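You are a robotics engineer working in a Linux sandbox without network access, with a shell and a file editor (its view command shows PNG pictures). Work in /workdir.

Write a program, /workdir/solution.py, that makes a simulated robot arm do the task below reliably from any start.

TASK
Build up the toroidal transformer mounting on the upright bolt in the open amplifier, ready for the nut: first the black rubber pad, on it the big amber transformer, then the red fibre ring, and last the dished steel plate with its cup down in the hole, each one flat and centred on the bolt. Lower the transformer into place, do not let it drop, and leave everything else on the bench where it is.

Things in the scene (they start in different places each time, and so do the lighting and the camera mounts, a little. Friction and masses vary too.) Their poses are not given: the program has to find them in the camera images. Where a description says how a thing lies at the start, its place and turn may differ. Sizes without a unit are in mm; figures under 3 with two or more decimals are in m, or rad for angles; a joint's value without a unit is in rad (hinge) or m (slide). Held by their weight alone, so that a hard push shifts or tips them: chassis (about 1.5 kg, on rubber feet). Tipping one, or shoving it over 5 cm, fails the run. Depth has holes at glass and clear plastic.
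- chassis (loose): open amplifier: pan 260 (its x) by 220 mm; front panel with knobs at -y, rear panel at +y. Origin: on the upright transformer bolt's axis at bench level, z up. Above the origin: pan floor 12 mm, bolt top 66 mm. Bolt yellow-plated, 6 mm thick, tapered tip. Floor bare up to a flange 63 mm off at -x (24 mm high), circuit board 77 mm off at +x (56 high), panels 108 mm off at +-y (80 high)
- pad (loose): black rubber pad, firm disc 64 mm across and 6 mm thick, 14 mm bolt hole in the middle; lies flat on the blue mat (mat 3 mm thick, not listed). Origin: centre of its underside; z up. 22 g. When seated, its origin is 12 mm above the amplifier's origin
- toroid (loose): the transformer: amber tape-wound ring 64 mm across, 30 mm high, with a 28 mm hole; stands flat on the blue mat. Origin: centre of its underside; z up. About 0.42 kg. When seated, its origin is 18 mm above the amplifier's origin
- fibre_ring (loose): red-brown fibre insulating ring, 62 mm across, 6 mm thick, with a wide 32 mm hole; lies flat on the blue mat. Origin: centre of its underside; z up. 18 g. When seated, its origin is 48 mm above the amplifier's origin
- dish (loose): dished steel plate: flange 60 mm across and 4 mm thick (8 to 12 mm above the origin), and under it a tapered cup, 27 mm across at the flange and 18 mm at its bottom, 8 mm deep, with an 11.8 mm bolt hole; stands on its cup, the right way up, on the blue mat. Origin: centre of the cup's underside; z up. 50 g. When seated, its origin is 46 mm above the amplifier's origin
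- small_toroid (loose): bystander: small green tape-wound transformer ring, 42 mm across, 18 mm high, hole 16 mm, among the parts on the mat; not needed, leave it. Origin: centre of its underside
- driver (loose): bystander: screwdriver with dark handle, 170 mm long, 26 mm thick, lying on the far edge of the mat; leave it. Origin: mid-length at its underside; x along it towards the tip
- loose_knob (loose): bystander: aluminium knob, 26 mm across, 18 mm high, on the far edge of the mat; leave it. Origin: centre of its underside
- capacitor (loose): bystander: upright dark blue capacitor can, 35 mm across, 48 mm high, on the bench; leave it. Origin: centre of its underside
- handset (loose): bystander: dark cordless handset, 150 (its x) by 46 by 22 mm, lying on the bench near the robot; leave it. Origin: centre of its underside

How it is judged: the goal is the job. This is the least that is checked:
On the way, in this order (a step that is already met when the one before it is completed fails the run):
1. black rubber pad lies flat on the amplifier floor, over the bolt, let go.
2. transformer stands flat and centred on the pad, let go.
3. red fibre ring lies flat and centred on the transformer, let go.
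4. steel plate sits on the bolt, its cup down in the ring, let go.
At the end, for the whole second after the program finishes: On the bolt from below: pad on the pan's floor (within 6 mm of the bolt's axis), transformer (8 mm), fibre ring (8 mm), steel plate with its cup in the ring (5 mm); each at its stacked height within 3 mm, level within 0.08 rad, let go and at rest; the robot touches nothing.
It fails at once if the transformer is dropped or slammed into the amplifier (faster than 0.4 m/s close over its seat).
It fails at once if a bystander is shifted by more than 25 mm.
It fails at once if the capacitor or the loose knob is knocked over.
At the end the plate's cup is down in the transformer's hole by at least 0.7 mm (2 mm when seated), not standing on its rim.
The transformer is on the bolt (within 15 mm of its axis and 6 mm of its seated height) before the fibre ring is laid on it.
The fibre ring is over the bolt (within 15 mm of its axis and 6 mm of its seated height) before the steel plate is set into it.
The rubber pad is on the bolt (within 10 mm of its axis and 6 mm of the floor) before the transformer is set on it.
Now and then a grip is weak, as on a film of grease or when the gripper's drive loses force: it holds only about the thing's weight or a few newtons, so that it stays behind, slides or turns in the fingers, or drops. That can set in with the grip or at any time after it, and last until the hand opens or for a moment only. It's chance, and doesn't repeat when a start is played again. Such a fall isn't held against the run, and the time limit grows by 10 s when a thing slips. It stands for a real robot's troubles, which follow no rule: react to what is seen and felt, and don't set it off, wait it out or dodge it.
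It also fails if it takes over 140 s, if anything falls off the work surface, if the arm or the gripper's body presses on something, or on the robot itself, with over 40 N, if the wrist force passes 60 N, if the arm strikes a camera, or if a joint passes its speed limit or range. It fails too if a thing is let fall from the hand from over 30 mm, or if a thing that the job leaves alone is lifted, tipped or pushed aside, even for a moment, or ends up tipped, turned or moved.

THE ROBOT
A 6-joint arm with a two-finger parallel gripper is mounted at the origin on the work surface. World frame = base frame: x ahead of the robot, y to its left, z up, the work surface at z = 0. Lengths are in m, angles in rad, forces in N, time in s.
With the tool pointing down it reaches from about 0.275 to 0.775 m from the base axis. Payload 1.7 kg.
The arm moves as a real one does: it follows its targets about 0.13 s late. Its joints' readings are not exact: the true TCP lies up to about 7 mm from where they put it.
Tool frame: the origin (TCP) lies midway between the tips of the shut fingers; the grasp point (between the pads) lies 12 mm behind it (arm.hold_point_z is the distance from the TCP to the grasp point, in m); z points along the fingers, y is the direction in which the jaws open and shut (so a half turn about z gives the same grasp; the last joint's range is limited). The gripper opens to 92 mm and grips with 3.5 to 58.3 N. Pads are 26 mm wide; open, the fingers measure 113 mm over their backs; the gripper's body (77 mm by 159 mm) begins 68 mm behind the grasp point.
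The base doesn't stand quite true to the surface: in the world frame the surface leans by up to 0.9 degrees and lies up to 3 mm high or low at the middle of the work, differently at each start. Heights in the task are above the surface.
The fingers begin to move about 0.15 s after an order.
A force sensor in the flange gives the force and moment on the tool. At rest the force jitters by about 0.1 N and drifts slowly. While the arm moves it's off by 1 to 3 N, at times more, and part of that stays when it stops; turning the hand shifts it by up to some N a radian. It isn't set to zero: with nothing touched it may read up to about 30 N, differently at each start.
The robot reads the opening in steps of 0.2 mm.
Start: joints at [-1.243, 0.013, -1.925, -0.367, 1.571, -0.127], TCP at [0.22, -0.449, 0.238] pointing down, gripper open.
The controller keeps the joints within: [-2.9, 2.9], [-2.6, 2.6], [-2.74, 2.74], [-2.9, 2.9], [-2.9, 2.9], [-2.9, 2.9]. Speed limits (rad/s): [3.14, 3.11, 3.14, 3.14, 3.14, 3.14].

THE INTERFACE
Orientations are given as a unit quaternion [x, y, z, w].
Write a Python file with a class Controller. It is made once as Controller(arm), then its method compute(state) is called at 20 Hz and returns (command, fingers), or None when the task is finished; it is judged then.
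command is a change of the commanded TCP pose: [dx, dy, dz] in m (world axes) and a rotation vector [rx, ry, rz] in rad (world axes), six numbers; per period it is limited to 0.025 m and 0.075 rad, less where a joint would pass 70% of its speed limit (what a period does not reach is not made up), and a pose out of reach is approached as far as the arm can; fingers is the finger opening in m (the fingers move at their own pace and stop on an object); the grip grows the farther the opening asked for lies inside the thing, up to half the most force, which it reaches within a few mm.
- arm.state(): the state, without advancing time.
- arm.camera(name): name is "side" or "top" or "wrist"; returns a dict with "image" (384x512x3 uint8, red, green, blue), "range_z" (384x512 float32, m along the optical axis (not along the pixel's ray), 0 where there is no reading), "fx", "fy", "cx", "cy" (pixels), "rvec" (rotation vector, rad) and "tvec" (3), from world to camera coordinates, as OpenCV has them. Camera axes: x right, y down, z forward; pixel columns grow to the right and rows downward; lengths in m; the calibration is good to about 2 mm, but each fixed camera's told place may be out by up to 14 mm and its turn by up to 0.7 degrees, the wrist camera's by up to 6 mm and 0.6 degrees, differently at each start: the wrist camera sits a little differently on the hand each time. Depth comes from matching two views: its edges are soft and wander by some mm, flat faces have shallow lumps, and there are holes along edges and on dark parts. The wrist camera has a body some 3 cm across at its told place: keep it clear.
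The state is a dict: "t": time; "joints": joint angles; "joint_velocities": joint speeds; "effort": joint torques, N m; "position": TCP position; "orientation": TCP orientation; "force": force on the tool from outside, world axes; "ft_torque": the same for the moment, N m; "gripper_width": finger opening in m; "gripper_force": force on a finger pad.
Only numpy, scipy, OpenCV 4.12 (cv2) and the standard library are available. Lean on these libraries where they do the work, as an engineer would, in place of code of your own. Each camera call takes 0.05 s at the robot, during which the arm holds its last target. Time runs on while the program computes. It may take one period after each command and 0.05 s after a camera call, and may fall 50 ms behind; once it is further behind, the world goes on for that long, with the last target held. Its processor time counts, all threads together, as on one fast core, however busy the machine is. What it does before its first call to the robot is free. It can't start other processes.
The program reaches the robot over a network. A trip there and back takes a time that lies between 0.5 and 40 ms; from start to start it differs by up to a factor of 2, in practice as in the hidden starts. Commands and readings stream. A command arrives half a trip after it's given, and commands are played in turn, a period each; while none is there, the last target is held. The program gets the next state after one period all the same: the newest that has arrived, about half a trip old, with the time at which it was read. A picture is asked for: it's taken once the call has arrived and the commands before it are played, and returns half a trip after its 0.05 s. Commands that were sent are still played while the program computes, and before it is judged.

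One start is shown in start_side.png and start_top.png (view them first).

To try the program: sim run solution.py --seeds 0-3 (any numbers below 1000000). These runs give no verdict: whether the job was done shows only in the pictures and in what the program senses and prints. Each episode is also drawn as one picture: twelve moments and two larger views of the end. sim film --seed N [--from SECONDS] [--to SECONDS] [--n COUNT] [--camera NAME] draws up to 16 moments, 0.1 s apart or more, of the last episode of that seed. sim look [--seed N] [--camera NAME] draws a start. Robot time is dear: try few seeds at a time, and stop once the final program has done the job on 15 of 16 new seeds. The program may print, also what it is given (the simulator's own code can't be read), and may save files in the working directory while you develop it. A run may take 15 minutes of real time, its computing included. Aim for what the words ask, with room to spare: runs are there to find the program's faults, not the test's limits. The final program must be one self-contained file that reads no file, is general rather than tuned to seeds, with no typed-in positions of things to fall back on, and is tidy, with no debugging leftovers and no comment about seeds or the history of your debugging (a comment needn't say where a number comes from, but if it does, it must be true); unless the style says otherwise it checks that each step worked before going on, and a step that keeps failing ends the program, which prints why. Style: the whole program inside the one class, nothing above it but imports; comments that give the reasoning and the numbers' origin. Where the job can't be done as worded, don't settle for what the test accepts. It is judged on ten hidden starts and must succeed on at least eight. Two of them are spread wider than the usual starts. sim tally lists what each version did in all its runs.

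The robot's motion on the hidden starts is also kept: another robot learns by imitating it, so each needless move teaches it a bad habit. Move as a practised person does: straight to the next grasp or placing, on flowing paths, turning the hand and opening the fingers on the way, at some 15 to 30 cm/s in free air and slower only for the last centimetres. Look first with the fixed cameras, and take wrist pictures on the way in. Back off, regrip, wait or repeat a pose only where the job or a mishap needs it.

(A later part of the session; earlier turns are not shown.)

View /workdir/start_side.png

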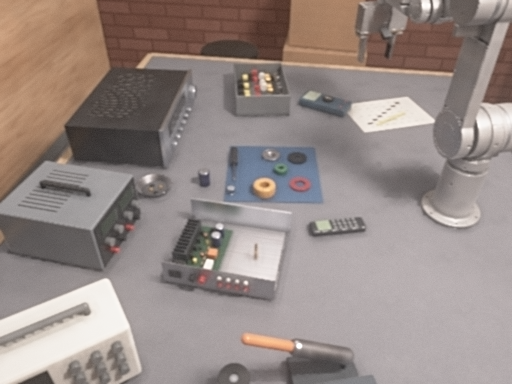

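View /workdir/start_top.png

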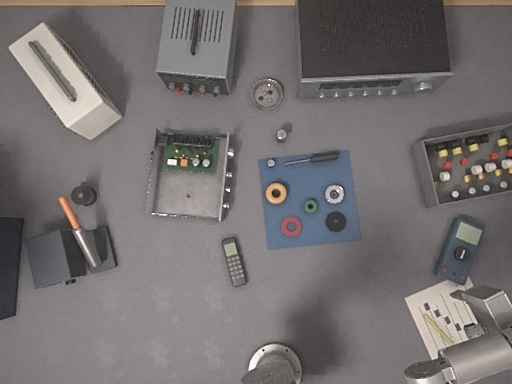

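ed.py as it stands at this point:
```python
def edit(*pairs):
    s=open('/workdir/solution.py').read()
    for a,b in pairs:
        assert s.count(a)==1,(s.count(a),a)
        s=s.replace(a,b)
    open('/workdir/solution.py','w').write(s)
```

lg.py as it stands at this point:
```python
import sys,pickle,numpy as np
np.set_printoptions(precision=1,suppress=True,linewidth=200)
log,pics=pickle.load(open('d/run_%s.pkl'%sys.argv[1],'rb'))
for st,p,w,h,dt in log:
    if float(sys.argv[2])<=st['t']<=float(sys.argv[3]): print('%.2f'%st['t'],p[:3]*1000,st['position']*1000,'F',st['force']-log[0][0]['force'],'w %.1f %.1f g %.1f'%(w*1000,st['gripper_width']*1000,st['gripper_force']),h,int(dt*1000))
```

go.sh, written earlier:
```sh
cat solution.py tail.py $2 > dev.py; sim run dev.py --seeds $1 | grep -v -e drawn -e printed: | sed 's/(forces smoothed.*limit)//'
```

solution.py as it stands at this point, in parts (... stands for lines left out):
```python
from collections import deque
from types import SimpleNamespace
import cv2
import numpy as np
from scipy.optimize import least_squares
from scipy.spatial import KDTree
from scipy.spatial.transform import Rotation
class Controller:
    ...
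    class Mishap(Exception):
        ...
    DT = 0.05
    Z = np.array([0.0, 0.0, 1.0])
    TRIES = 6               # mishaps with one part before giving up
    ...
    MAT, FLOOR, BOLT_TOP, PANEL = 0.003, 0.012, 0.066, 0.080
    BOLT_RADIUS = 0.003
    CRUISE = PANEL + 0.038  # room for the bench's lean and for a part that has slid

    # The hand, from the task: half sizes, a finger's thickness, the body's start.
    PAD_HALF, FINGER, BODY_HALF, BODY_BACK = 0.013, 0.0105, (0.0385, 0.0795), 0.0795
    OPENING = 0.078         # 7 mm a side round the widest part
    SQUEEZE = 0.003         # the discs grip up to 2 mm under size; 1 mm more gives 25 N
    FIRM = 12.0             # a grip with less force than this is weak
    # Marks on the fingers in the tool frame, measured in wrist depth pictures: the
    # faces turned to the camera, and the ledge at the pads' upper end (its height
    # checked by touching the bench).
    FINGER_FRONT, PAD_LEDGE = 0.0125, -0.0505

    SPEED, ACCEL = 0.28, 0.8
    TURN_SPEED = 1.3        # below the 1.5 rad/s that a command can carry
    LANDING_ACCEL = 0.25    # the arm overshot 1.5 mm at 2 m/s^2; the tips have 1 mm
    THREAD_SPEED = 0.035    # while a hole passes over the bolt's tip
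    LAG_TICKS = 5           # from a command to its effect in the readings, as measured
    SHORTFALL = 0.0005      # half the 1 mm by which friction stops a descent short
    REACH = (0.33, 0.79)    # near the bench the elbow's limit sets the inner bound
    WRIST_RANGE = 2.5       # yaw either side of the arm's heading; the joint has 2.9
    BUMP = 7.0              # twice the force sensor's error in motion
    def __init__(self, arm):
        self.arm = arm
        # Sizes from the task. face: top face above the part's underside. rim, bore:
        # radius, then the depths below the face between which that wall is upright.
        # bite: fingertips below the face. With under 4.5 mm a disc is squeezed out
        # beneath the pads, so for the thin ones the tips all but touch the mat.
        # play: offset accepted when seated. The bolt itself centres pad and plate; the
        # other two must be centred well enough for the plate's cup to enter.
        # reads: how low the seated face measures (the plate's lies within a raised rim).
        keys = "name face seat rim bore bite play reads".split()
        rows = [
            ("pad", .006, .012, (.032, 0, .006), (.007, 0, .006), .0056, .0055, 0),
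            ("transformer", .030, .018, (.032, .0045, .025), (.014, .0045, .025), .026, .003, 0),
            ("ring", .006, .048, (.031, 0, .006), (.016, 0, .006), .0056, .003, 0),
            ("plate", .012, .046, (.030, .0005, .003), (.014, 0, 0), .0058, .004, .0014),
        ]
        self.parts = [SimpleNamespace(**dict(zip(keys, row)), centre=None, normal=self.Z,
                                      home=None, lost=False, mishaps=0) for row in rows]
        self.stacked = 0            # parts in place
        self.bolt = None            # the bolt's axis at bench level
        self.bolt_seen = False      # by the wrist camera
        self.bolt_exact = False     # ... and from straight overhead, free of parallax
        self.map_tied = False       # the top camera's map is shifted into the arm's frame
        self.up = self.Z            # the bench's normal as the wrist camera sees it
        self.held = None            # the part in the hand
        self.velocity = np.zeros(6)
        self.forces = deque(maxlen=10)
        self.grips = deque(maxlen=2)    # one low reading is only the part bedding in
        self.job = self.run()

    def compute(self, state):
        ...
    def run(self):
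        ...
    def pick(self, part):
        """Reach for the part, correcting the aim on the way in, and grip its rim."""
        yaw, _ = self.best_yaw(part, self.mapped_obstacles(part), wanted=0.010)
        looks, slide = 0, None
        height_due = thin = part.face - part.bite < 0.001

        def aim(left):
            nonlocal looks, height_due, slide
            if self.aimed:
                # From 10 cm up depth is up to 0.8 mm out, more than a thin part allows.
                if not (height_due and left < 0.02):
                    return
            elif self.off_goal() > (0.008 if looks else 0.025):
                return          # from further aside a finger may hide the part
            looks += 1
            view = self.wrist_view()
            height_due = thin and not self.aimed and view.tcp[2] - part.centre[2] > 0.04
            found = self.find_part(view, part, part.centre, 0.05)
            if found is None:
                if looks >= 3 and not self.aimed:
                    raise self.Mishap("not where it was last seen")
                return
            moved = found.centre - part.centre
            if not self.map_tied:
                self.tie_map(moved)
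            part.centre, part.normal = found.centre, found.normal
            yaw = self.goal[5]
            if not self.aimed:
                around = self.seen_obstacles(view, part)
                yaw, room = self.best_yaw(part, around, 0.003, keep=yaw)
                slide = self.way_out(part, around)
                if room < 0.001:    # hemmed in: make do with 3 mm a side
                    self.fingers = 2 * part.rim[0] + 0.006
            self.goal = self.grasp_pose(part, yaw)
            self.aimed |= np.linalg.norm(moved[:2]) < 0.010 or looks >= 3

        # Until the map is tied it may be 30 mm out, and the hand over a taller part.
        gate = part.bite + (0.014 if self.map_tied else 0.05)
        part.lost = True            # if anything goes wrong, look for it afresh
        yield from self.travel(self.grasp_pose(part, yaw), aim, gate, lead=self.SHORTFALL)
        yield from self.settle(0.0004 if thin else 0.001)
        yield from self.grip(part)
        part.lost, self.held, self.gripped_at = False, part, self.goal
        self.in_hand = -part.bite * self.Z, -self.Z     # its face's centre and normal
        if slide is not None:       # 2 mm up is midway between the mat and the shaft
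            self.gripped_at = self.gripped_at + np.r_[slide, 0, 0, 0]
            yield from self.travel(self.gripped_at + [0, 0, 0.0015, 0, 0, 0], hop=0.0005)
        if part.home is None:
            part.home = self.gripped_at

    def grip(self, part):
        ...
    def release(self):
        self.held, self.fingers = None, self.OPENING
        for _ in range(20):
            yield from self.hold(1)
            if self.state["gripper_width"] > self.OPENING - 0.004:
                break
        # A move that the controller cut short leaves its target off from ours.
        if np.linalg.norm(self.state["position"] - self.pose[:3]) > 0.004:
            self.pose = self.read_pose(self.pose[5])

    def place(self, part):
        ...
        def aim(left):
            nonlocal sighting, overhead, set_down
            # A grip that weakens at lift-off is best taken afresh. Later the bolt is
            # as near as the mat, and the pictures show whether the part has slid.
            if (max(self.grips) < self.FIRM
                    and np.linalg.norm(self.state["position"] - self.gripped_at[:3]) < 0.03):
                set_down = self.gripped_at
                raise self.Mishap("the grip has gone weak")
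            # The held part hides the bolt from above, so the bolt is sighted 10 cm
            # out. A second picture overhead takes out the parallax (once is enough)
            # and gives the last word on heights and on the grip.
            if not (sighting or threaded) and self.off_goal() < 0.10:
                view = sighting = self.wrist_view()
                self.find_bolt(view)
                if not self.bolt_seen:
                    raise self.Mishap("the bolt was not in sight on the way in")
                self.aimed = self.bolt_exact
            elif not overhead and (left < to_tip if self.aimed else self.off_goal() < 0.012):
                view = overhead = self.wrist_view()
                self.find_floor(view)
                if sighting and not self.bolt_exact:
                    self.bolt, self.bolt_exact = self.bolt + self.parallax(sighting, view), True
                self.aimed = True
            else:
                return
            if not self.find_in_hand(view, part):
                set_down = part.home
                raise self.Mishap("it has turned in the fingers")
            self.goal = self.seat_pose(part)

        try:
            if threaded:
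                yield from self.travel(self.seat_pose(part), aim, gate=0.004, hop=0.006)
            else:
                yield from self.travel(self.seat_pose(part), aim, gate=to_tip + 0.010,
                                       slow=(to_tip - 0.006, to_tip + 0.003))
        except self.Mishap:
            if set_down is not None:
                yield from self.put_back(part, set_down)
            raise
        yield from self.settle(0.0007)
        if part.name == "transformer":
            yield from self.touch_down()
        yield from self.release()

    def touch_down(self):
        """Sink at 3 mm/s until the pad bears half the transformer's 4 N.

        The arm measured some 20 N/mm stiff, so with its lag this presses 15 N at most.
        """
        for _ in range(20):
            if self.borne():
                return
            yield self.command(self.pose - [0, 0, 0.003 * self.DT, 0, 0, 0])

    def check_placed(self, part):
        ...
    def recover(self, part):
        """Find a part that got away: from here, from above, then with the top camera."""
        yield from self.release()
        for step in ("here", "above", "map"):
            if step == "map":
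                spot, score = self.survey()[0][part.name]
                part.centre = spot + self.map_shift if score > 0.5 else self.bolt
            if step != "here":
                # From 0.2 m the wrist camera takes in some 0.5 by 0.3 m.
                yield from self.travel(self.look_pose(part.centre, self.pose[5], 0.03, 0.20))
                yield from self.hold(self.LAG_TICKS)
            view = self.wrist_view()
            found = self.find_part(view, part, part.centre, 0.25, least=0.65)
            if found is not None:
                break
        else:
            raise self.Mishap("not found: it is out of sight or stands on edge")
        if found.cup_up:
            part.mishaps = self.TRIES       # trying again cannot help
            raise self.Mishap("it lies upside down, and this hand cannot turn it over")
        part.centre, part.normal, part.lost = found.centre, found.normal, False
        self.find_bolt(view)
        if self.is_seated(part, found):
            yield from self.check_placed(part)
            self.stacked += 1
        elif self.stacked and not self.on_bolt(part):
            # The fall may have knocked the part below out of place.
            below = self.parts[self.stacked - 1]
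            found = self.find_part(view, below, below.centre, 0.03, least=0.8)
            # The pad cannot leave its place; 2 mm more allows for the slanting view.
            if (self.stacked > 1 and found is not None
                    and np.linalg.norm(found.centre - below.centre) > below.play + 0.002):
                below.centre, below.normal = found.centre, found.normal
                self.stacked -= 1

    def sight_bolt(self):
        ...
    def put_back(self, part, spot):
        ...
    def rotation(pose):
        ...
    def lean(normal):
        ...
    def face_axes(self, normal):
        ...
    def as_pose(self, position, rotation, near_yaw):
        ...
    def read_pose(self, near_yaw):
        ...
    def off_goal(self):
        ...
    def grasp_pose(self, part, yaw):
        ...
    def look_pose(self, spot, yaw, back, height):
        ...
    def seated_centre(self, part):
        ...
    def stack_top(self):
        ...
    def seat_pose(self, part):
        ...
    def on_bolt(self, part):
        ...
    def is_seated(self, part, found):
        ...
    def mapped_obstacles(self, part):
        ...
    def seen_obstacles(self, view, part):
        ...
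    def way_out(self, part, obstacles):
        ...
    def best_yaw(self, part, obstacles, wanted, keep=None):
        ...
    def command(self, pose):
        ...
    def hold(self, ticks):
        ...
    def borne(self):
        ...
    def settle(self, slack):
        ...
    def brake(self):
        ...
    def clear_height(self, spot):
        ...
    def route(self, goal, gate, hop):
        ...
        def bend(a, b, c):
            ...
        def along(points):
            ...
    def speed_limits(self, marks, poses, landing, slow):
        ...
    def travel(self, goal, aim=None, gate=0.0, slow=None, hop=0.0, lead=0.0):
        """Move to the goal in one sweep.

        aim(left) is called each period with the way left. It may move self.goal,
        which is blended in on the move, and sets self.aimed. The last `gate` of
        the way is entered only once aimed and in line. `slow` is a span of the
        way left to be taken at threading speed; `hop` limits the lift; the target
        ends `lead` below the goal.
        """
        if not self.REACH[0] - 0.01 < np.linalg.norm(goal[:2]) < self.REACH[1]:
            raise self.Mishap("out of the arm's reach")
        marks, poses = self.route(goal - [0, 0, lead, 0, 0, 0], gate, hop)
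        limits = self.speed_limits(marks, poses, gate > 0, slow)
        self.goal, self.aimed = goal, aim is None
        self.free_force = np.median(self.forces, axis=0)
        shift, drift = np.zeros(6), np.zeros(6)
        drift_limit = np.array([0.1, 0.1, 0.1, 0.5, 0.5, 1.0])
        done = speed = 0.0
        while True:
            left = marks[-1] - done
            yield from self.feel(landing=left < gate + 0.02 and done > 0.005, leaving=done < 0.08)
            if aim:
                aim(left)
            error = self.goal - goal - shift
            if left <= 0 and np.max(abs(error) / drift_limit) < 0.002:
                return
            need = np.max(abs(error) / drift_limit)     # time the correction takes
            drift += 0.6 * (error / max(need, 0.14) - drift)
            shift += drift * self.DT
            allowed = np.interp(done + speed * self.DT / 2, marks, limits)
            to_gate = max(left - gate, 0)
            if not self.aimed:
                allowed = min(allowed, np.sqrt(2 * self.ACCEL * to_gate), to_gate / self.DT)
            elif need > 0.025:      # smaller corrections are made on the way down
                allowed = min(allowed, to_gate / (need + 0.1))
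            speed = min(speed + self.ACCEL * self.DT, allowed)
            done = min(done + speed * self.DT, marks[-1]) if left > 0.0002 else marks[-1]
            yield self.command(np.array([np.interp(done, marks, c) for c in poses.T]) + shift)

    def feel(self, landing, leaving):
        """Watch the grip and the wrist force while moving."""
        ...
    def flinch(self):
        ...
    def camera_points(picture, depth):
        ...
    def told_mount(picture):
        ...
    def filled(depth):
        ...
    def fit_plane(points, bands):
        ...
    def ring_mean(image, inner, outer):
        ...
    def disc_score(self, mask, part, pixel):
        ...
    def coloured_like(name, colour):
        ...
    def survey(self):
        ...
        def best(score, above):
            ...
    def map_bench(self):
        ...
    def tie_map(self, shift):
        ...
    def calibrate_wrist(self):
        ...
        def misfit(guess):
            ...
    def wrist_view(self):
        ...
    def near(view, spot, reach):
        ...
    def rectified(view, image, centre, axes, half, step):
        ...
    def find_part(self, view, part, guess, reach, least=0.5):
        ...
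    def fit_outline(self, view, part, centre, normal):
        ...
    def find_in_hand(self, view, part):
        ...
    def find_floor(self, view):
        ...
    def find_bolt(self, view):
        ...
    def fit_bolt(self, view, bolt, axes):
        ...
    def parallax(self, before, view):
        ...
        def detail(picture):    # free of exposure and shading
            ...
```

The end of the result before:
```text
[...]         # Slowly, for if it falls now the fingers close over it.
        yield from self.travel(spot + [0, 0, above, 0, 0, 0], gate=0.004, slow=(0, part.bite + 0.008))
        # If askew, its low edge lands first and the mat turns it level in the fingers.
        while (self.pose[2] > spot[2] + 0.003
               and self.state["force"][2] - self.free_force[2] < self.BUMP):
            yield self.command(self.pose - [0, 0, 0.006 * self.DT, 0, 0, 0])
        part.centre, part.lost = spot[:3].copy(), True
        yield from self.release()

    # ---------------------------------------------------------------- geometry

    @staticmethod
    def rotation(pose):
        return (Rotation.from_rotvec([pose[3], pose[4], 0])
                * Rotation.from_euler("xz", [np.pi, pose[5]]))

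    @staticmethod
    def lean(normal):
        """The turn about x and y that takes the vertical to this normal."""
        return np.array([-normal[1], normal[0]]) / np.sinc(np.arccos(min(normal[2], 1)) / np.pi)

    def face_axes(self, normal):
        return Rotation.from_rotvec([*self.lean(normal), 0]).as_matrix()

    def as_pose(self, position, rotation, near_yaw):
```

```bash
cd /workdir; python3 - <<'E'
from ed import edit
edit(("around, 0.003, keep=yaw","around, 0.006, keep=yaw"),
("# 2 mm up is midway between the mat and the shaft","# just off the mat, and still well under the shaft"),
("; the tips have 1 mm","; the tips have 0.4 mm"),
("# reads: how low the seated face measures (the plate's lies within a raised rim).","# reads: how far below its nominal height the seated face was measured to lie."),
('''Later the bolt is
            # as near as the mat, and the pictures show whether the part has slid.''','''Higher up there is
            # nowhere to set down: carry on, and the pictures show if the part has slid.'''),
('''        elif self.stacked and not self.on_bolt(part):
            # The fall may have knocked the part below out of place.''','''        elif self.stacked > 1 and not self.on_bolt(part):
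            # The fall may have knocked the part below out of place (the pad cannot go far).'''),
('''            # The pad cannot leave its place; 2 mm more allows for the slanting view.
            if (self.stacked > 1 and found is not None
                    and np.linalg.norm(found.centre - below.centre) > below.play + 0.002):''','''            # 2 mm more allows for parallax.
            if found and np.linalg.norm(found.centre - below.centre) > below.play + 0.002:'''),
("        while True:\n            left","        for _ in range(round(10 / self.DT)):        # no move here needs 10 s\n            left"),
('''for c in poses.T]) + shift)
''','''for c in poses.T]) + shift)
        self.pose = self.read_pose(self.pose[5])
        raise self.Mishap("the arm did not get where it was sent")
'''),
)
E
sh go.sh 30; grep yaw d/run_23248.txt; sim run solution.py --seeds 100-107 | grep -v -e drawn -e printed: | sed 's/(forces smoothed.*limit)//'
```

```text
seed 30: ran (35.88 s, 0.06 s of it while the program computed)
  peaks : {'wrist_N': 6.35, 'joint_speed': 0.32}
    9.6 pad True [-0.5 -1.5 -0. ] tilt 0.002 entry [ 0.7 -0.5]
    17.1 transformer True [ 0.2 -0.3 -0.3] tilt 0.002 entry [ 1.3 -0.1]
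    19.5 SLIDE [-14.   -0.   -0.2]
    25.5 ring True [-0.5  0.  -0.1] tilt 0.001 entry [ 1.3 -0.3]
    34.5 plate True [ 0.2 -0.3 -1.5] tilt 0.005 entry [ 1.1 -0.7]
    Done: all four parts were seen seated on the bolt
    key 23248
1 run
0.00 fix [ 3.  -0.1 -3.5] yaw -0.996914809963183
0.00    yaw -1.00 room 10.0
3.25    yaw -1.00 room 6.0
3.58    yaw -1.00 room 6.0
9.55    yaw -1.00 room 10.0
11.48    yaw -1.00 room 6.0
17.07    yaw -0.37 room 10.0
19.46    yaw -0.16 room 6.0
25.48    yaw -1.00 room 10.0
27.91    yaw -1.00 room 6.0
seed 100: ran (38.45 s, 0.09 s of it while the program computed)
  peaks : {'wrist_N': 6.3, 'joint_speed': 0.37}
    Done: all four parts were seen seated on the bolt
seed 101: ran (36.68 s, 0.1 s of it while the program computed)
  peaks : {'wrist_N': 11.0, 'joint_speed': 0.29}
    15.7 s, transformer: bumped into something with 11 N
    Done: all four parts were seen seated on the bolt
seed 102: ran (38.94 s, 0.08 s of it while the program computed)
  peaks : {'wrist_N': 6.58, 'joint_speed': 0.23}
    Done: all four parts were seen seated on the bolt
seed 103: ran (40.0 s, 0.09 s of it while the program computed)
  peaks : {'wrist_N': 5.82, 'joint_speed': 0.33}
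    5.0 s, pad: it slipped out of the fingers
    Done: all four parts were seen seated on the bolt
seed 104: ran (36.48 s, 0.07 s of it while the program computed)
  peaks : {'wrist_N': 5.74, 'joint_speed': 0.31}
    Done: all four parts were seen seated on the bolt
seed 105: ran (34.96 s, 0.09 s of it while the program computed)
  peaks : {'wrist_N': 5.37, 'joint_speed': 0.25}
    Done: all four parts were seen seated on the bolt
seed 106: ran (31.89 s, 0.07 s of it while the program computed)
  peaks : {'wrist_N': 5.95, 'joint_speed': 0.31}
    Done: all four parts were seen seated on the bolt
seed 107: ran (41.89 s, 0.09 s of it while the program computed)
  peaks : {'wrist_N': 5.25, 'joint_speed': 0.28}
    15.0 s, transformer: it slipped out of the fingers
    17.9 s, transformer: it slipped out of the fingers
    Done: all four parts were seen seated on the bolt
8 run
```

```bash
cd /workdir; sim film --seed 101 --from 11 --to 17 --n 16 --camera wrist; cp pics/$(ls -t pics | head -1) a.png; sim film --seed 107 --from 13.8 --to 21.3 --n 16 --camera wrist; cp pics/$(ls -t pics | head -1) b.png; sh go.sh 101,103,107; for f in $(ls -t d/run*.txt | head -3); do echo $f; grep -e settle -e ' grip' -e release $f | head -8; done
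```

View /workdir/a.png

View /workdir/b.png

```text
picture: /workdir/pics/part_1_101.png
picture: /workdir/pics/part_2_107.png
seed 101: ran (33.29 s, 0.07 s of it while the program computed)
  peaks : {'wrist_N': 5.28, 'joint_speed': 0.29}
    8.1 pad True [ 0.1 -0.2  0.4] tilt 0.002 entry [ 0.4 -1. ]
    16.5 transformer True [0.6 0.  0.1] tilt 0.001 entry [ 1.1 -0.6]
    23.5 ring True [0.  0.  0.2] tilt 0.002 entry [ 1.4 -0.2]
    31.9 plate True [-0.6 -0.9 -1.6] tilt 0.003 entry [ 1.5 -0. ]
    Done: all four parts were seen seated on the bolt
    key 72242
seed 103: ran (37.82 s, 0.08 s of it while the program computed)
  peaks : {'wrist_N': 5.83, 'joint_speed': 0.33}
    9.3 pad True [ 0.1 -0.5  0.1] tilt 0.001 entry [ 0.3 -1. ]
    18.1 transformer True [ 0.3 -0.3 -0.1] tilt 0.000 entry [ 1.4 -0.5]
    26.5 ring True [ 0.3 -0.2 -0. ] tilt 0.001 entry [ 0.9 -0.2]
    36.4 plate True [-0.3 -0.3 -1.5] tilt 0.005 entry [1.  0.2]
    Done: all four parts were seen seated on the bolt
    key 16240
seed 107: ran (38.61 s, 0.07 s of it while the program computed)
  peaks : {'wrist_N': 5.25, 'joint_speed': 0.28}
    10.3 pad True [ 0.4 -0.5  0.1] tilt 0.004 entry [-0.1 -0.4]
    14.70 grip force 11.3
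    15.2 s, transformer: it slipped out of the fingers
    15.5 transformer False [-80.7 525.2 -17.4] tilt 0.013 entry [-0.1 -0.4]
    21.7 transformer True [-0.3 -0.3  0. ] tilt 0.001 entry [1. 0.]
    29.2 ring True [-0.3  0.   0.1] tilt 0.001 entry [ 1.2 -0.6]
    37.2 plate True [-0.6 -0.5 -1.5] tilt 0.005 entry [ 1.2 -0.7]
    Done: all four parts were seen seated on the bolt
    key 56416
3 run
d/run_56416.txt
5.32    settle 0.15 [-0.2  0.2 -0.3] miss [ 0.2 -0.2  0.4] F [0.  0.3 0.5]
5.67    grip pad 62.7 29.2 bite 5.7 F [ 0.4 -0.6  0.4]
9.98    settle 0.15 [ 0.1  0.1 -0.4] miss [ 0.  -0.2  0.7] F [-0.6  0.2 -0.1]
9.98    release miss [ 0.  -0.2  0.7] F [-0.6  0.2 -0.1]
14.10    settle 0.10 [0. 0. 0.] miss [ 0.2 -0.2  0.5] F [ 0.4 -0.2  0.3]
14.50    grip transformer 62.7 29.2 bite 25.8 F [-0.3  0.2  1.2]
15.45    release miss [ 0.3 -0.1 38.2] F [ 0.1 -0.4  0. ]
16.66    settle 0.10 [0. 0. 0.] miss [-0.  -0.   0.3] F [-0.5  0.   0.8]
d/run_16240.txt
4.08    settle 0.15 [ 0.1  0.5 -0.2] miss [-0.1 -0.5  0.3] F [-0.1  0.6 -1. ]
4.48    grip pad 62.0 29.2 bite 5.5 F [-0.6  0.8 -0.4]
9.03    settle 0.10 [0. 0. 0.] miss [-0.3 -0.5  0.4] F [0.1 0.3 0.7]
9.03    release miss [-0.3 -0.5  0.4] F [0.1 0.3 0.7]
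13.07    settle 0.10 [0. 0. 0.] miss [0.4 0.3 0.5] F [-0.  -0.1  0.1]
13.47    grip transformer 63.7 29.2 bite 25.8 F [-0.3  0.9  1.3]
17.31    settle 0.10 [0. 0. 0.] miss [-0.6 -0.3  0.3] F [ 0.8  0.5 -0.5]
17.81    release miss [ 0.2 -0.1 -0.2] F [-0.8  0.1  2.9]
d/run_72242.txt
3.88    settle 0.10 [0. 0. 0.] miss [ 0.1 -0.3  0.4] F [0.1 0.2 0.3]
4.28    grip pad 62.5 29.2 bite 5.5 F [0.1 0.3 0.7]
7.84    settle 0.15 [ 0.1  0.2 -0.4] miss [-0.  -0.2  0.7] F [-0.2  0.1  0.4]
7.84    release miss [-0.  -0.2  0.7] F [-0.2  0.1  0.4]
11.70    settle 0.10 [0. 0. 0.] miss [ 0.2 -0.3  0.5] F [-0.6 -0.2 -0.1]
12.10    grip transformer 62.7 29.1 bite 25.9 F [-1.1  0.5  1. ]
15.86    settle 0.10 [0. 0. 0.] miss [-0.6 -0.1  0.4] F [-0.6  0.5  1.1]
16.21    release miss [0.  0.1 0.1] F [-1.  -0.2  3.2]
```

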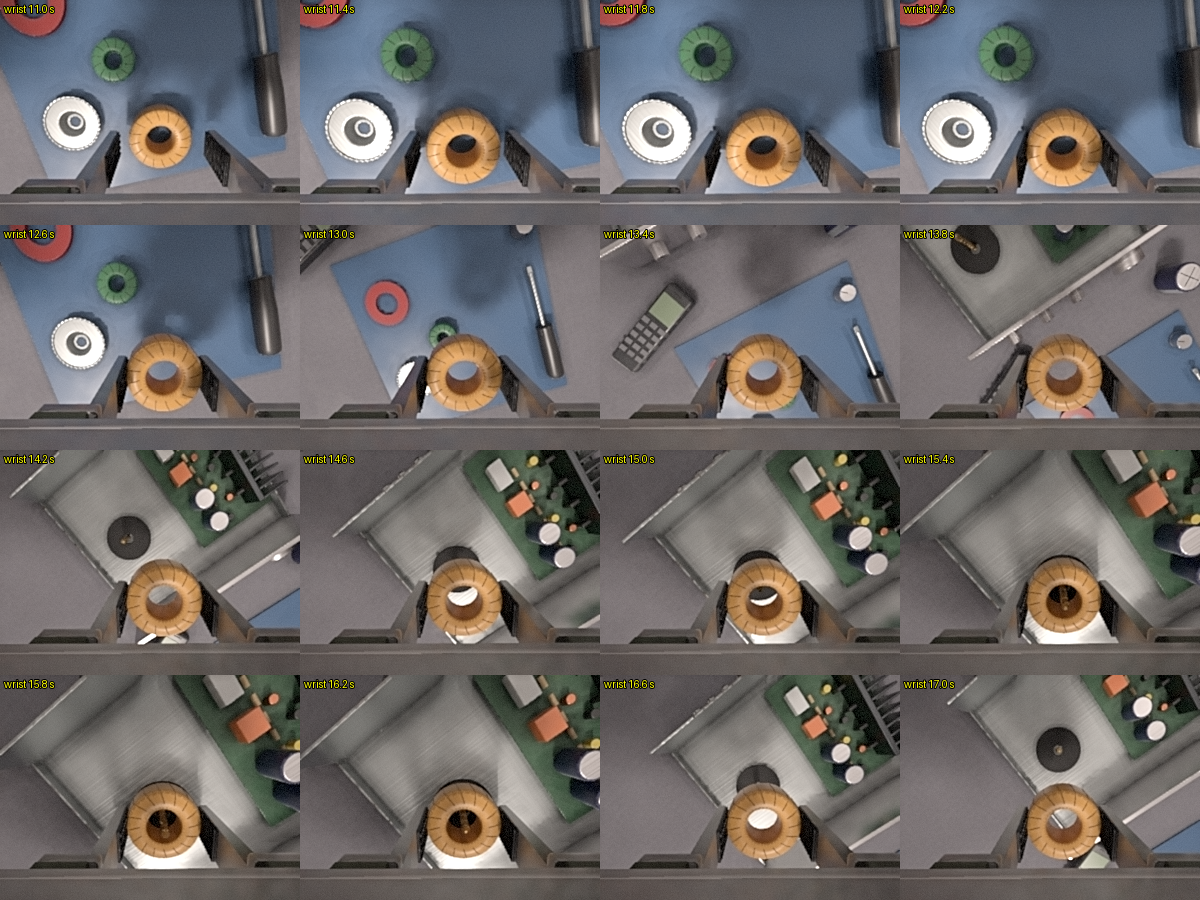

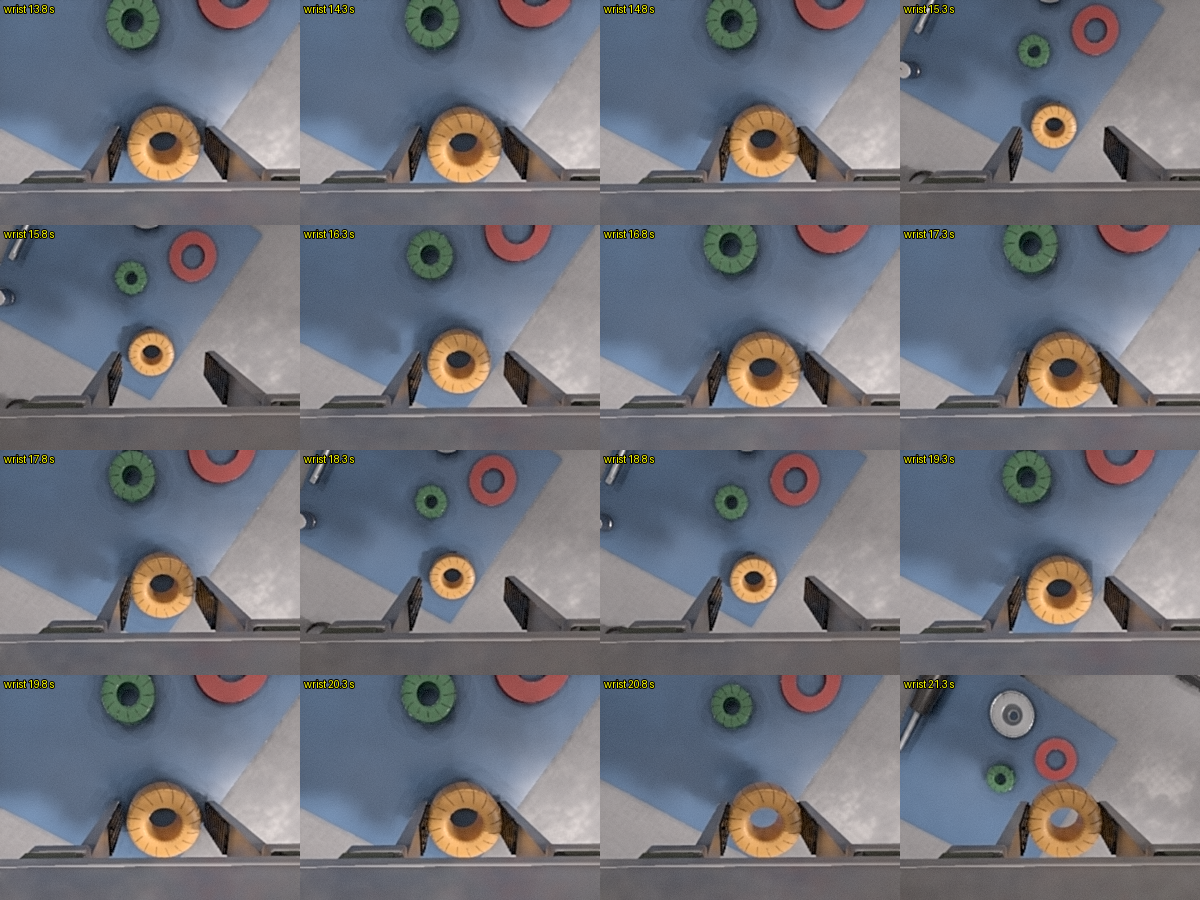

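```bash
cd /workdir; python3 lg.py 56416 14.35 15.25; echo; python3 lg.py 56416 16.95 17.7
```

```text
14.35 [433.  365.3   1.5] [433.2 365.2   2.2] F [1.1 1.1 0.6] w 61.0 67.9 g 0.0 None 0
14.40 [433.  365.3   1.5] [433.2 365.1   2.1] F [1.4 0.7 0.5] w 61.0 63.5 g 0.2 None 0
14.45 [433.  365.3   1.5] [433.2 365.1   2.1] F [0.5 0.7 1.4] w 61.0 62.7 g 29.2 None 0
14.50 [433.  365.3   3.5] [433.2 365.2   2.2] F [0.9 0.8 1.4] w 61.0 62.7 g 29.2 transformer 1
14.55 [433.  365.3   7.5] [433.2 365.1   2.1] F [0.8 0.9 1.5] w 61.0 62.7 g 29.2 transformer 0
14.60 [433.  365.3  13.5] [433.2 365.1   2.1] F [1.  0.9 0.6] w 61.0 62.2 g 24.7 transformer 0
14.65 [433.  365.3  21.5] [433.2 365.1   2.1] F [ 2.   1.6 -0.2] w 61.0 62.2 g 12.3 transformer 0
14.70 [433.  365.3  31.5] [432.7 364.8   2.7] F [ 1.8  1.6 -1.6] w 61.0 62.2 g 11.3 transformer 0
14.75 [433.  365.3  38.1] [432.3 364.5   5.6] F [ 1.6  1.3 -2.1] w 61.0 62.2 g 11.2 transformer 1
14.80 [433.  365.3  41.5] [432.4 364.6  11.6] F [ 0.3  0.3 -2.1] w 61.0 62.2 g 11.2 transformer 0
14.85 [433.  365.3  41.5] [432.7 364.8  19.9] F [ 1.   0.8 -2. ] w 61.0 62.2 g 11.2 transformer 0
14.90 [433.  365.3  41.5] [433.4 365.3  29.2] F [ 1.4  1.5 -0.4] w 61.0 61.7 g 0.0 transformer 0
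14.95 [433.  365.3  41.5] [434.5 366.   37.4] F [1.1 1.4 1.3] w 61.0 61.3 g 0.0 transformer 0
15.00 [433.  365.3  41.5] [435.2 366.5  42.4] F [2.  0.9 0.6] w 61.0 61.0 g 0.0 transformer 0
15.05 [433.  365.3  41.5] [435.1 366.4  43.9] F [1.9 0.7 0.6] w 61.0 61.0 g 0.0 transformer 0
15.10 [433.  365.3  41.5] [434.6 366.1  43.5] F [ 1.6  1.1 -0.2] w 61.0 61.0 g 0.0 transformer 0
15.15 [433.  365.3  41.5] [434.1 365.8  43. ] F [1.4 1.1 0.5] w 78.0 61.0 g 0.0 None 1
15.20 [433.  365.3  41.5] [433.8 365.5  42.6] F [ 1.8  1.1 -0.2] w 78.0 61.0 g 0.0 None 0
15.25 [433.  365.3  41.5] [433.6 365.4  42.4] F [ 1.6  1.  -0.2] w 78.0 61.0 g 0.0 None 0

16.96 [432.9 365.4   1.9] [432.9 365.4   2.5] F [1.3 1.  0.3] w 61.0 63.5 g 0.0 None 0
17.01 [432.9 365.4   1.9] [432.9 365.4   2.5] F [1.  1.  1.4] w 61.0 62.2 g 29.1 None 0
17.06 [432.9 365.4   3.9] [432.9 365.4   2.5] F [1.2 1.2 1.2] w 61.0 62.2 g 29.1 transformer 0
17.11 [432.9 365.4   7.9] [432.9 365.4   2.5] F [1.1 1.  1.3] w 61.0 62.2 g 29.1 transformer 0
17.16 [432.9 365.4  13.9] [432.9 365.4   2.5] F [0.9 0.9 1. ] w 61.0 62.2 g 29.1 transformer 0
17.21 [432.9 365.4  21.9] [432.9 365.4   2.5] F [ 1.7  1.6 -1.2] w 61.0 62.2 g 29.1 transformer 0
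17.26 [432.9 365.4  31.9] [432.2 364.9   2.8] F [ 1.4  1.1 -4.9] w 61.0 62.2 g 29.1 transformer 0
17.31 [432.9 365.3  43.9] [431.5 364.5   5.3] F [ 1.   0.5 -5.6] w 61.0 62.2 g 29.1 transformer 0
17.36 [433.1 363.8  57.8] [431.4 364.4  11.1] F [ 1.7  0.7 -5.7] w 61.0 62.2 g 29.1 transformer 0
17.41 [433.7 360.2  71.3] [431.7 364.6  19.5] F [ 1.5  0.9 -4.3] w 61.0 62.2 g 29.1 transformer 0
17.46 [434.6 354.2  83.6] [431.9 364.7  29.9] F [ 2.1  0.8 -5.2] w 61.0 62.2 g 29.1 transformer 0
17.51 [435.9 346.   93.9] [431.8 364.6  42.1] F [ 1.   0.6 -4.8] w 61.0 62.2 g 29.1 transformer 0
17.56 [437.5 335.4 102.2] [432.2 363.5  55.6] F [ 0.7  1.4 -3.8] w 61.0 62.2 g 29.1 transformer 0
17.61 [439.4 323.  108.4] [433.2 360.5  69.6] F [ 1.1  1.3 -3.3] w 61.0 62.2 g 29.1 transformer 0
17.66 [441.5 309.8 112.4] [434.8 355.1  82.7] F [ 0.7  1.5 -2.8] w 61.0 62.2 g 29.1 transformer 0
```

```bash
cd /workdir; python3 - <<'E'
from ed import edit
edit(('''                yield from self.put_back(part, set_down)
            raise
        yield from self.settle(0.0007)
''','''                yield from self.put_back(part, set_down)
            short = np.linalg.norm(self.state["position"] - self.goal[:3])
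            if self.held is None or not overhead or short > to_tip - 0.012:
                raise
            # Stopped well down the bolt: it has slid in the grip and met its seat early.
            yield from self.hold(self.LAG_TICKS)
        else:
            yield from self.settle(0.0007)
'''),
('''        for _ in range(20):
            if self.borne():''','''        for _ in range(30):
            if self.borne():'''),
("FIRM = 12.0             # a grip with less force than this is weak","FIRM = 15.0             # sound grips read 24 to 29 N; under this one is weak"))
E
cat > mis.py <<'E'
    def seat_pose(s,p):
        r=super().seat_pose(p)
        if p.name=='transformer': r[2]-=.005
        return r
E
sh go.sh 101 mis.py; F='grep -v -e drawn -e printed:'; sim run solution.py --seeds 200-207 | $F | sed 's/(forces smoothed.*limit)//'
```

```text
seed 101: ran (38.19 s, 0.07 s of it while the program computed)
  peaks : {'wrist_N': 15.39, 'joint_speed': 0.29}
    8.2 pad True [-0.  -0.5  0.4] tilt 0.001 entry [ 0.5 -1.1]
    17.4 transformer True [-1.1  0.   0.1] tilt 0.001 entry [ 1.  -1.5]
    24.4 ring True [ 0.3 -0.3  0.3] tilt 0.001 entry [0.2 0.5]
    30.0 s, plate: the grip has gone weak
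    30.4 plate False [ -62.6 -425.9  -42.4] tilt 0.008 entry [0.2 0.5]
    36.8 plate True [-0.6 -1.8 -1.6] tilt 0.005 entry [1.4 0.9]
    Done: all four parts were seen seated on the bolt
    key 72242
1 run
seed 200: ran (37.28 s, 0.09 s of it while the program computed)
  peaks : {'wrist_N': 5.18, 'joint_speed': 0.26}
    Done: all four parts were seen seated on the bolt
seed 201: ran (36.95 s, 0.09 s of it while the program computed)
  peaks : {'wrist_N': 4.84, 'joint_speed': 0.39}
    Done: all four parts were seen seated on the bolt
seed 202: ran (33.97 s, 0.09 s of it while the program computed)
  peaks : {'wrist_N': 6.05, 'joint_speed': 0.31}
    Done: all four parts were seen seated on the bolt
seed 203: ran (38.83 s, 0.09 s of it while the program computed)
  peaks : {'wrist_N': 8.36, 'joint_speed': 0.31}
    21.6 s, ring: it slipped out of the fingers
    23.9 s, ring: it slipped out of the fingers
    Done: all four parts were seen seated on the bolt
seed 204: ran (35.03 s, 0.07 s of it while the program computed)
  peaks : {'wrist_N': 5.92, 'joint_speed': 0.27}
    Done: all four parts were seen seated on the bolt
seed 205: ran (34.96 s, 0.11 s of it while the program computed)
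  peaks : {'wrist_N': 6.25, 'joint_speed': 0.34}
    Done: all four parts were seen seated on the bolt
seed 206: ran (35.58 s, 0.07 s of it while the program computed)
  peaks : {'wrist_N': 6.01, 'joint_speed': 0.26}
    Done: all four parts were seen seated on the bolt
seed 207: ran (32.89 s, 0.1 s of it while the program computed)
  peaks : {'wrist_N': 6.27, 'joint_speed': 0.3}
    Done: all four parts were seen seated on the bolt
8 run
```

```bash
cd /workdir; sim run solution.py --seeds 208-215 | grep -v -e drawn -e printed: | sed 's/(forces smoothed.*limit)//'
python3 - <<'E'
import cv2,glob,numpy as np
ims=[]
for s in range(200,216):
    im=cv2.imread(glob.glob('pics/film_*_%d.png'%s)[0]);a=np.hstack([im[790:1070,180:460],cv2.resize(im[750:990,680:1120],(513,280))]);cv2.putText(a,str(s),(4,18),0,.6,(0,255,255));ims.append(a)
for n,k in(('a',0),('b',8)): cv2.imwrite(n+'.png',np.vstack([np.hstack(ims[i:i+2]) for i in range(k,k+8,2)]))
E
sh go.sh 203; grep -h -B3 -A3 'grip ring' $(ls -t d/run*.txt | head -1)
```

View /workdir/a.png

View /workdir/b.png

```text
seed 208: ran (36.23 s, 0.07 s of it while the program computed)
  peaks : {'wrist_N': 7.54, 'joint_speed': 0.29}
    Done: all four parts were seen seated on the bolt
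seed 209: ran (33.18 s, 0.09 s of it while the program computed)
  peaks : {'wrist_N': 6.31, 'joint_speed': 0.33}
    Done: all four parts were seen seated on the bolt
seed 210: ran (36.88 s, 0.08 s of it while the program computed)
  peaks : {'wrist_N': 5.51, 'joint_speed': 0.35}
    Done: all four parts were seen seated on the bolt
seed 211: ran (30.86 s, 0.07 s of it while the program computed)
  peaks : {'wrist_N': 5.38, 'joint_speed': 0.38}
    Done: all four parts were seen seated on the bolt
seed 212: ran (31.15 s, 0.06 s of it while the program computed)
  peaks : {'wrist_N': 5.63, 'joint_speed': 0.33}
    Done: all four parts were seen seated on the bolt
seed 213: ran (39.3 s, 0.07 s of it while the program computed)
  peaks : {'wrist_N': 4.99, 'joint_speed': 0.31}
    13.2 s, transformer: it slipped out of the fingers
    Done: all four parts were seen seated on the bolt
seed 214: ran (35.98 s, 0.08 s of it while the program computed)
  peaks : {'wrist_N': 9.58, 'joint_speed': 0.4}
    Done: all four parts were seen seated on the bolt
seed 215: ran (38.07 s, 0.07 s of it while the program computed)
  peaks : {'wrist_N': 5.9, 'joint_speed': 0.36}
    Done: all four parts were seen seated on the bolt
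8 run
seed 203: ran (34.05 s, 0.07 s of it while the program computed)
  peaks : {'wrist_N': 9.83, 'joint_speed': 0.31}
    8.6 pad True [-0.6 -0.6  0.4] tilt 0.000 entry [ 0.2 -0.8]
    17.0 transformer True [ 0.2 -0.2 -0. ] tilt 0.002 entry [ 1.1 -0.4]
    25.1 ring True [-0.3 -0.3  0.2] tilt 0.000 entry [ 1.2 -0.6]
    32.7 plate True [-0.9 -0.2 -1.5] tilt 0.006 entry [ 1.3 -1.2]
    Done: all four parts were seen seated on the bolt
    key 1536
1 run
19.33    yaw -1.42 room 6.0
19.76 #13 ring 1.0 at [581.5 218.9   6.1] d [ 0.3 -0.   0.4] tool [-3.   0.1 26.3] n [-0.1 -0.1] edge [ 0.3 -0. ]
20.64    settle 0.15 [-0.2  0.3 -0.3] miss [ 0.2 -0.2  0.4] F [ 0.1 -0.2  0.2]
20.99    grip ring 61.3 29.2 bite 5.6 F [-0.  -0.2  0.3]
22.94    floor [ 0.  -0.1  0.4] [0.4 0.6]
22.94    bolt None [ 397.2 -212.7    0.8] d [ 0.  -0.1  0.4]
22.94 #14 ring 0.87 at [ 434.3 -127.   124.6] d [-0.   0.3  0.2] tool [-0.3 -0.  -5.8] n [0.1 0. ] edge [-0.   0.3]
```

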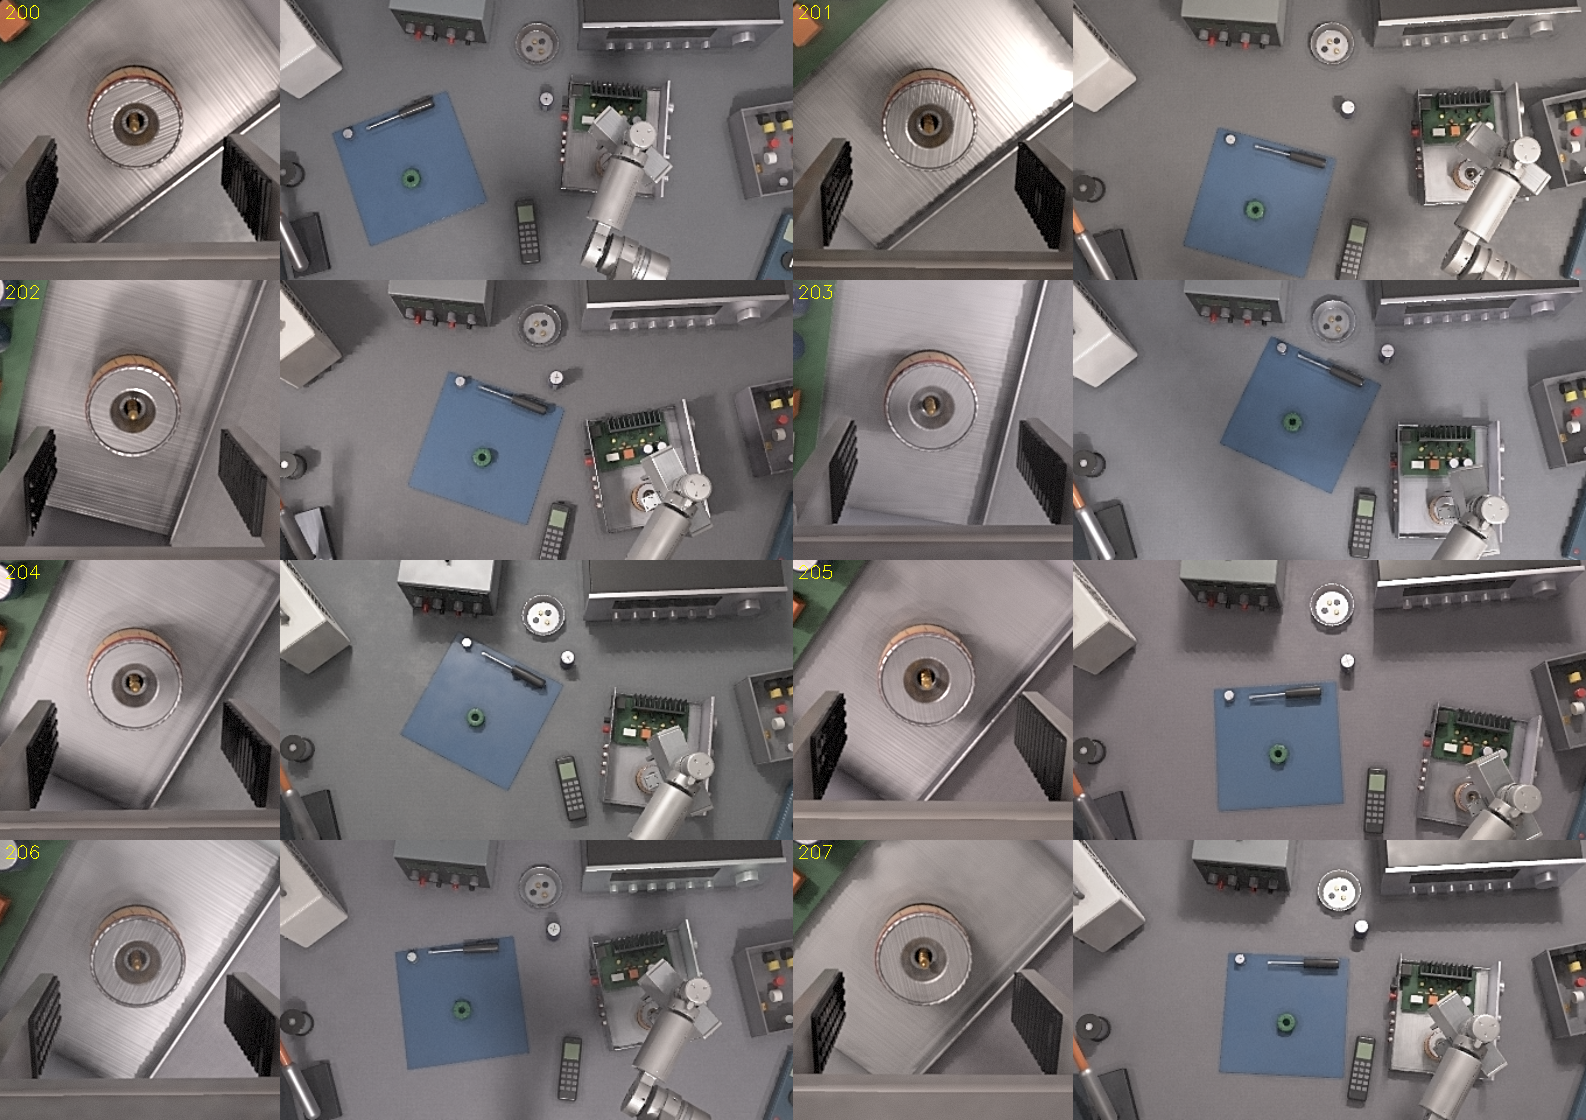

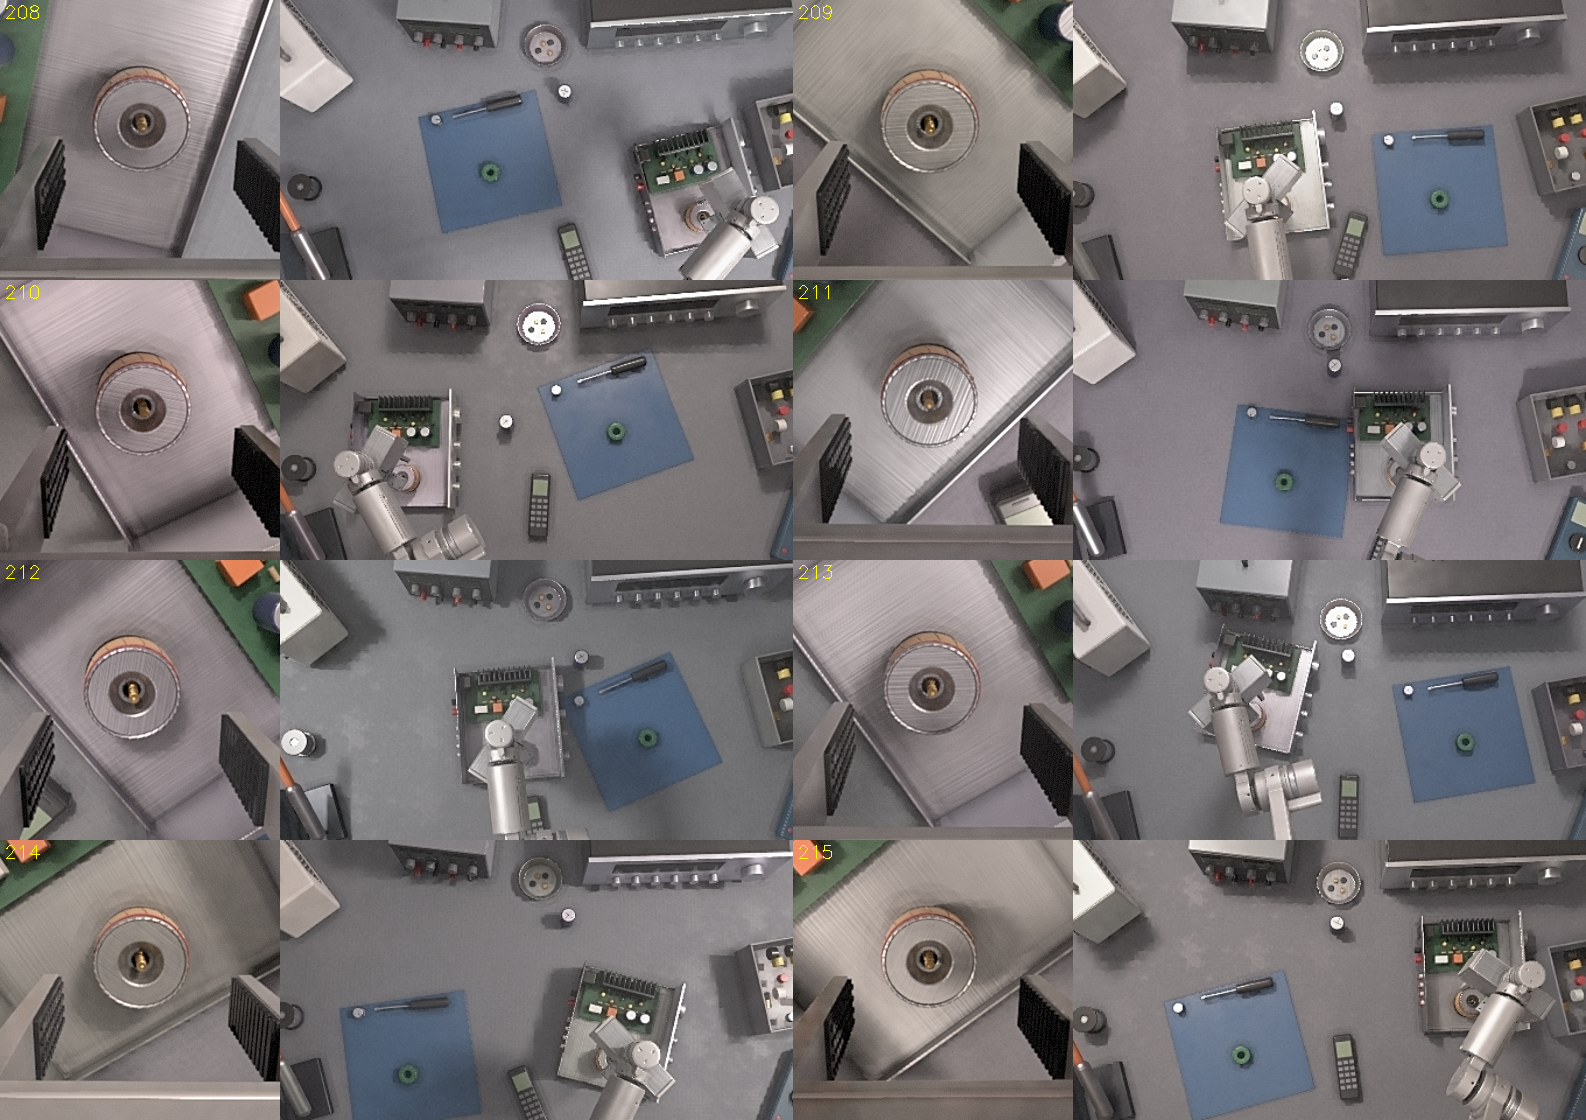

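```bash
cd /workdir; sim tally | tail -25; sha256sum solution.py; md5sum solution.py; head -c $(stat -c %s solution.py) dev.py | cmp - solution.py && echo same; grep -n -i -E 'seed|pickle|open\(|debug|self\.q\b' solution.py; grep -n -E '^[^ ]' solution.py; wc -l solution.py
```

```text
versions 1-4: 13 runs
version 5, dev.py: 8 runs, on seeds 2-9; peak wrist force 32 N, highest fall 72 mm, largest shift of a thing to be left alone 0 mm
version 6, dev.py: 1 runs, on seeds 7; peak wrist force 5 N, highest fall 0 mm, largest shift of a thing to be left alone 0 mm
version 7, dev.py: 5 runs, on seeds 10-14; peak wrist force 10 N, highest fall 88 mm, largest shift of a thing to be left alone 0 mm
version 8, dev.py: 2 runs, on seeds 15-16; peak wrist force 21 N, highest fall 6 mm, largest shift of a thing to be left alone 0 mm
version 9, dev.py: 20 runs, on seeds 20-39; peak wrist force 0 N, highest fall 0 mm, largest shift of a thing to be left alone 0 mm
version 10, dev.py: 5 runs, on seeds 22,25,28-29,39; peak wrist force 23 N, highest fall 1 mm, largest shift of a thing to be left alone 0 mm
version 11, dev.py: 3 runs, on seeds 27,29-30; peak wrist force 6 N, highest fall 1 mm, largest shift of a thing to be left alone 0 mm
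version 12, dev.py: 4 runs, on seeds 30,101,103,107; peak wrist force 6 N, highest fall 1 mm, largest shift of a thing to be left alone 0 mm
version 13, solution.py: 8 runs, on seeds 100-107; peak wrist force 11 N, highest fall 1 mm, largest shift of a thing to be left alone 0 mm
version 14, dev.py: 1 runs, on seeds 101; peak wrist force 15 N, highest fall 0 mm, largest shift of a thing to be left alone 0 mm
version 15, solution.py as it stands: 16 runs, on seeds 200-215; peak wrist force 10 N, highest fall 1 mm, largest shift of a thing to be left alone 0 mm
version 16, dev.py: 1 runs, on seeds 203; peak wrist force 10 N, highest fall 1 mm, largest shift of a thing to be left alone 0 mm
66c8b927f81128393001642c7f1cecf55801b7f913eb322fbc74d4952ff9ed31  solution.py
c6f26a9b3ceda5c55ad0905d91960648  solution.py
same
1:from collections import deque
2:from types import SimpleNamespace
4:import cv2
5:import numpy as np
6:from scipy.optimize import least_squares
7:from scipy.spatial import KDTree
8:from scipy.spatial.transform import Rotation
11:class Controller:
980 solution.py
```

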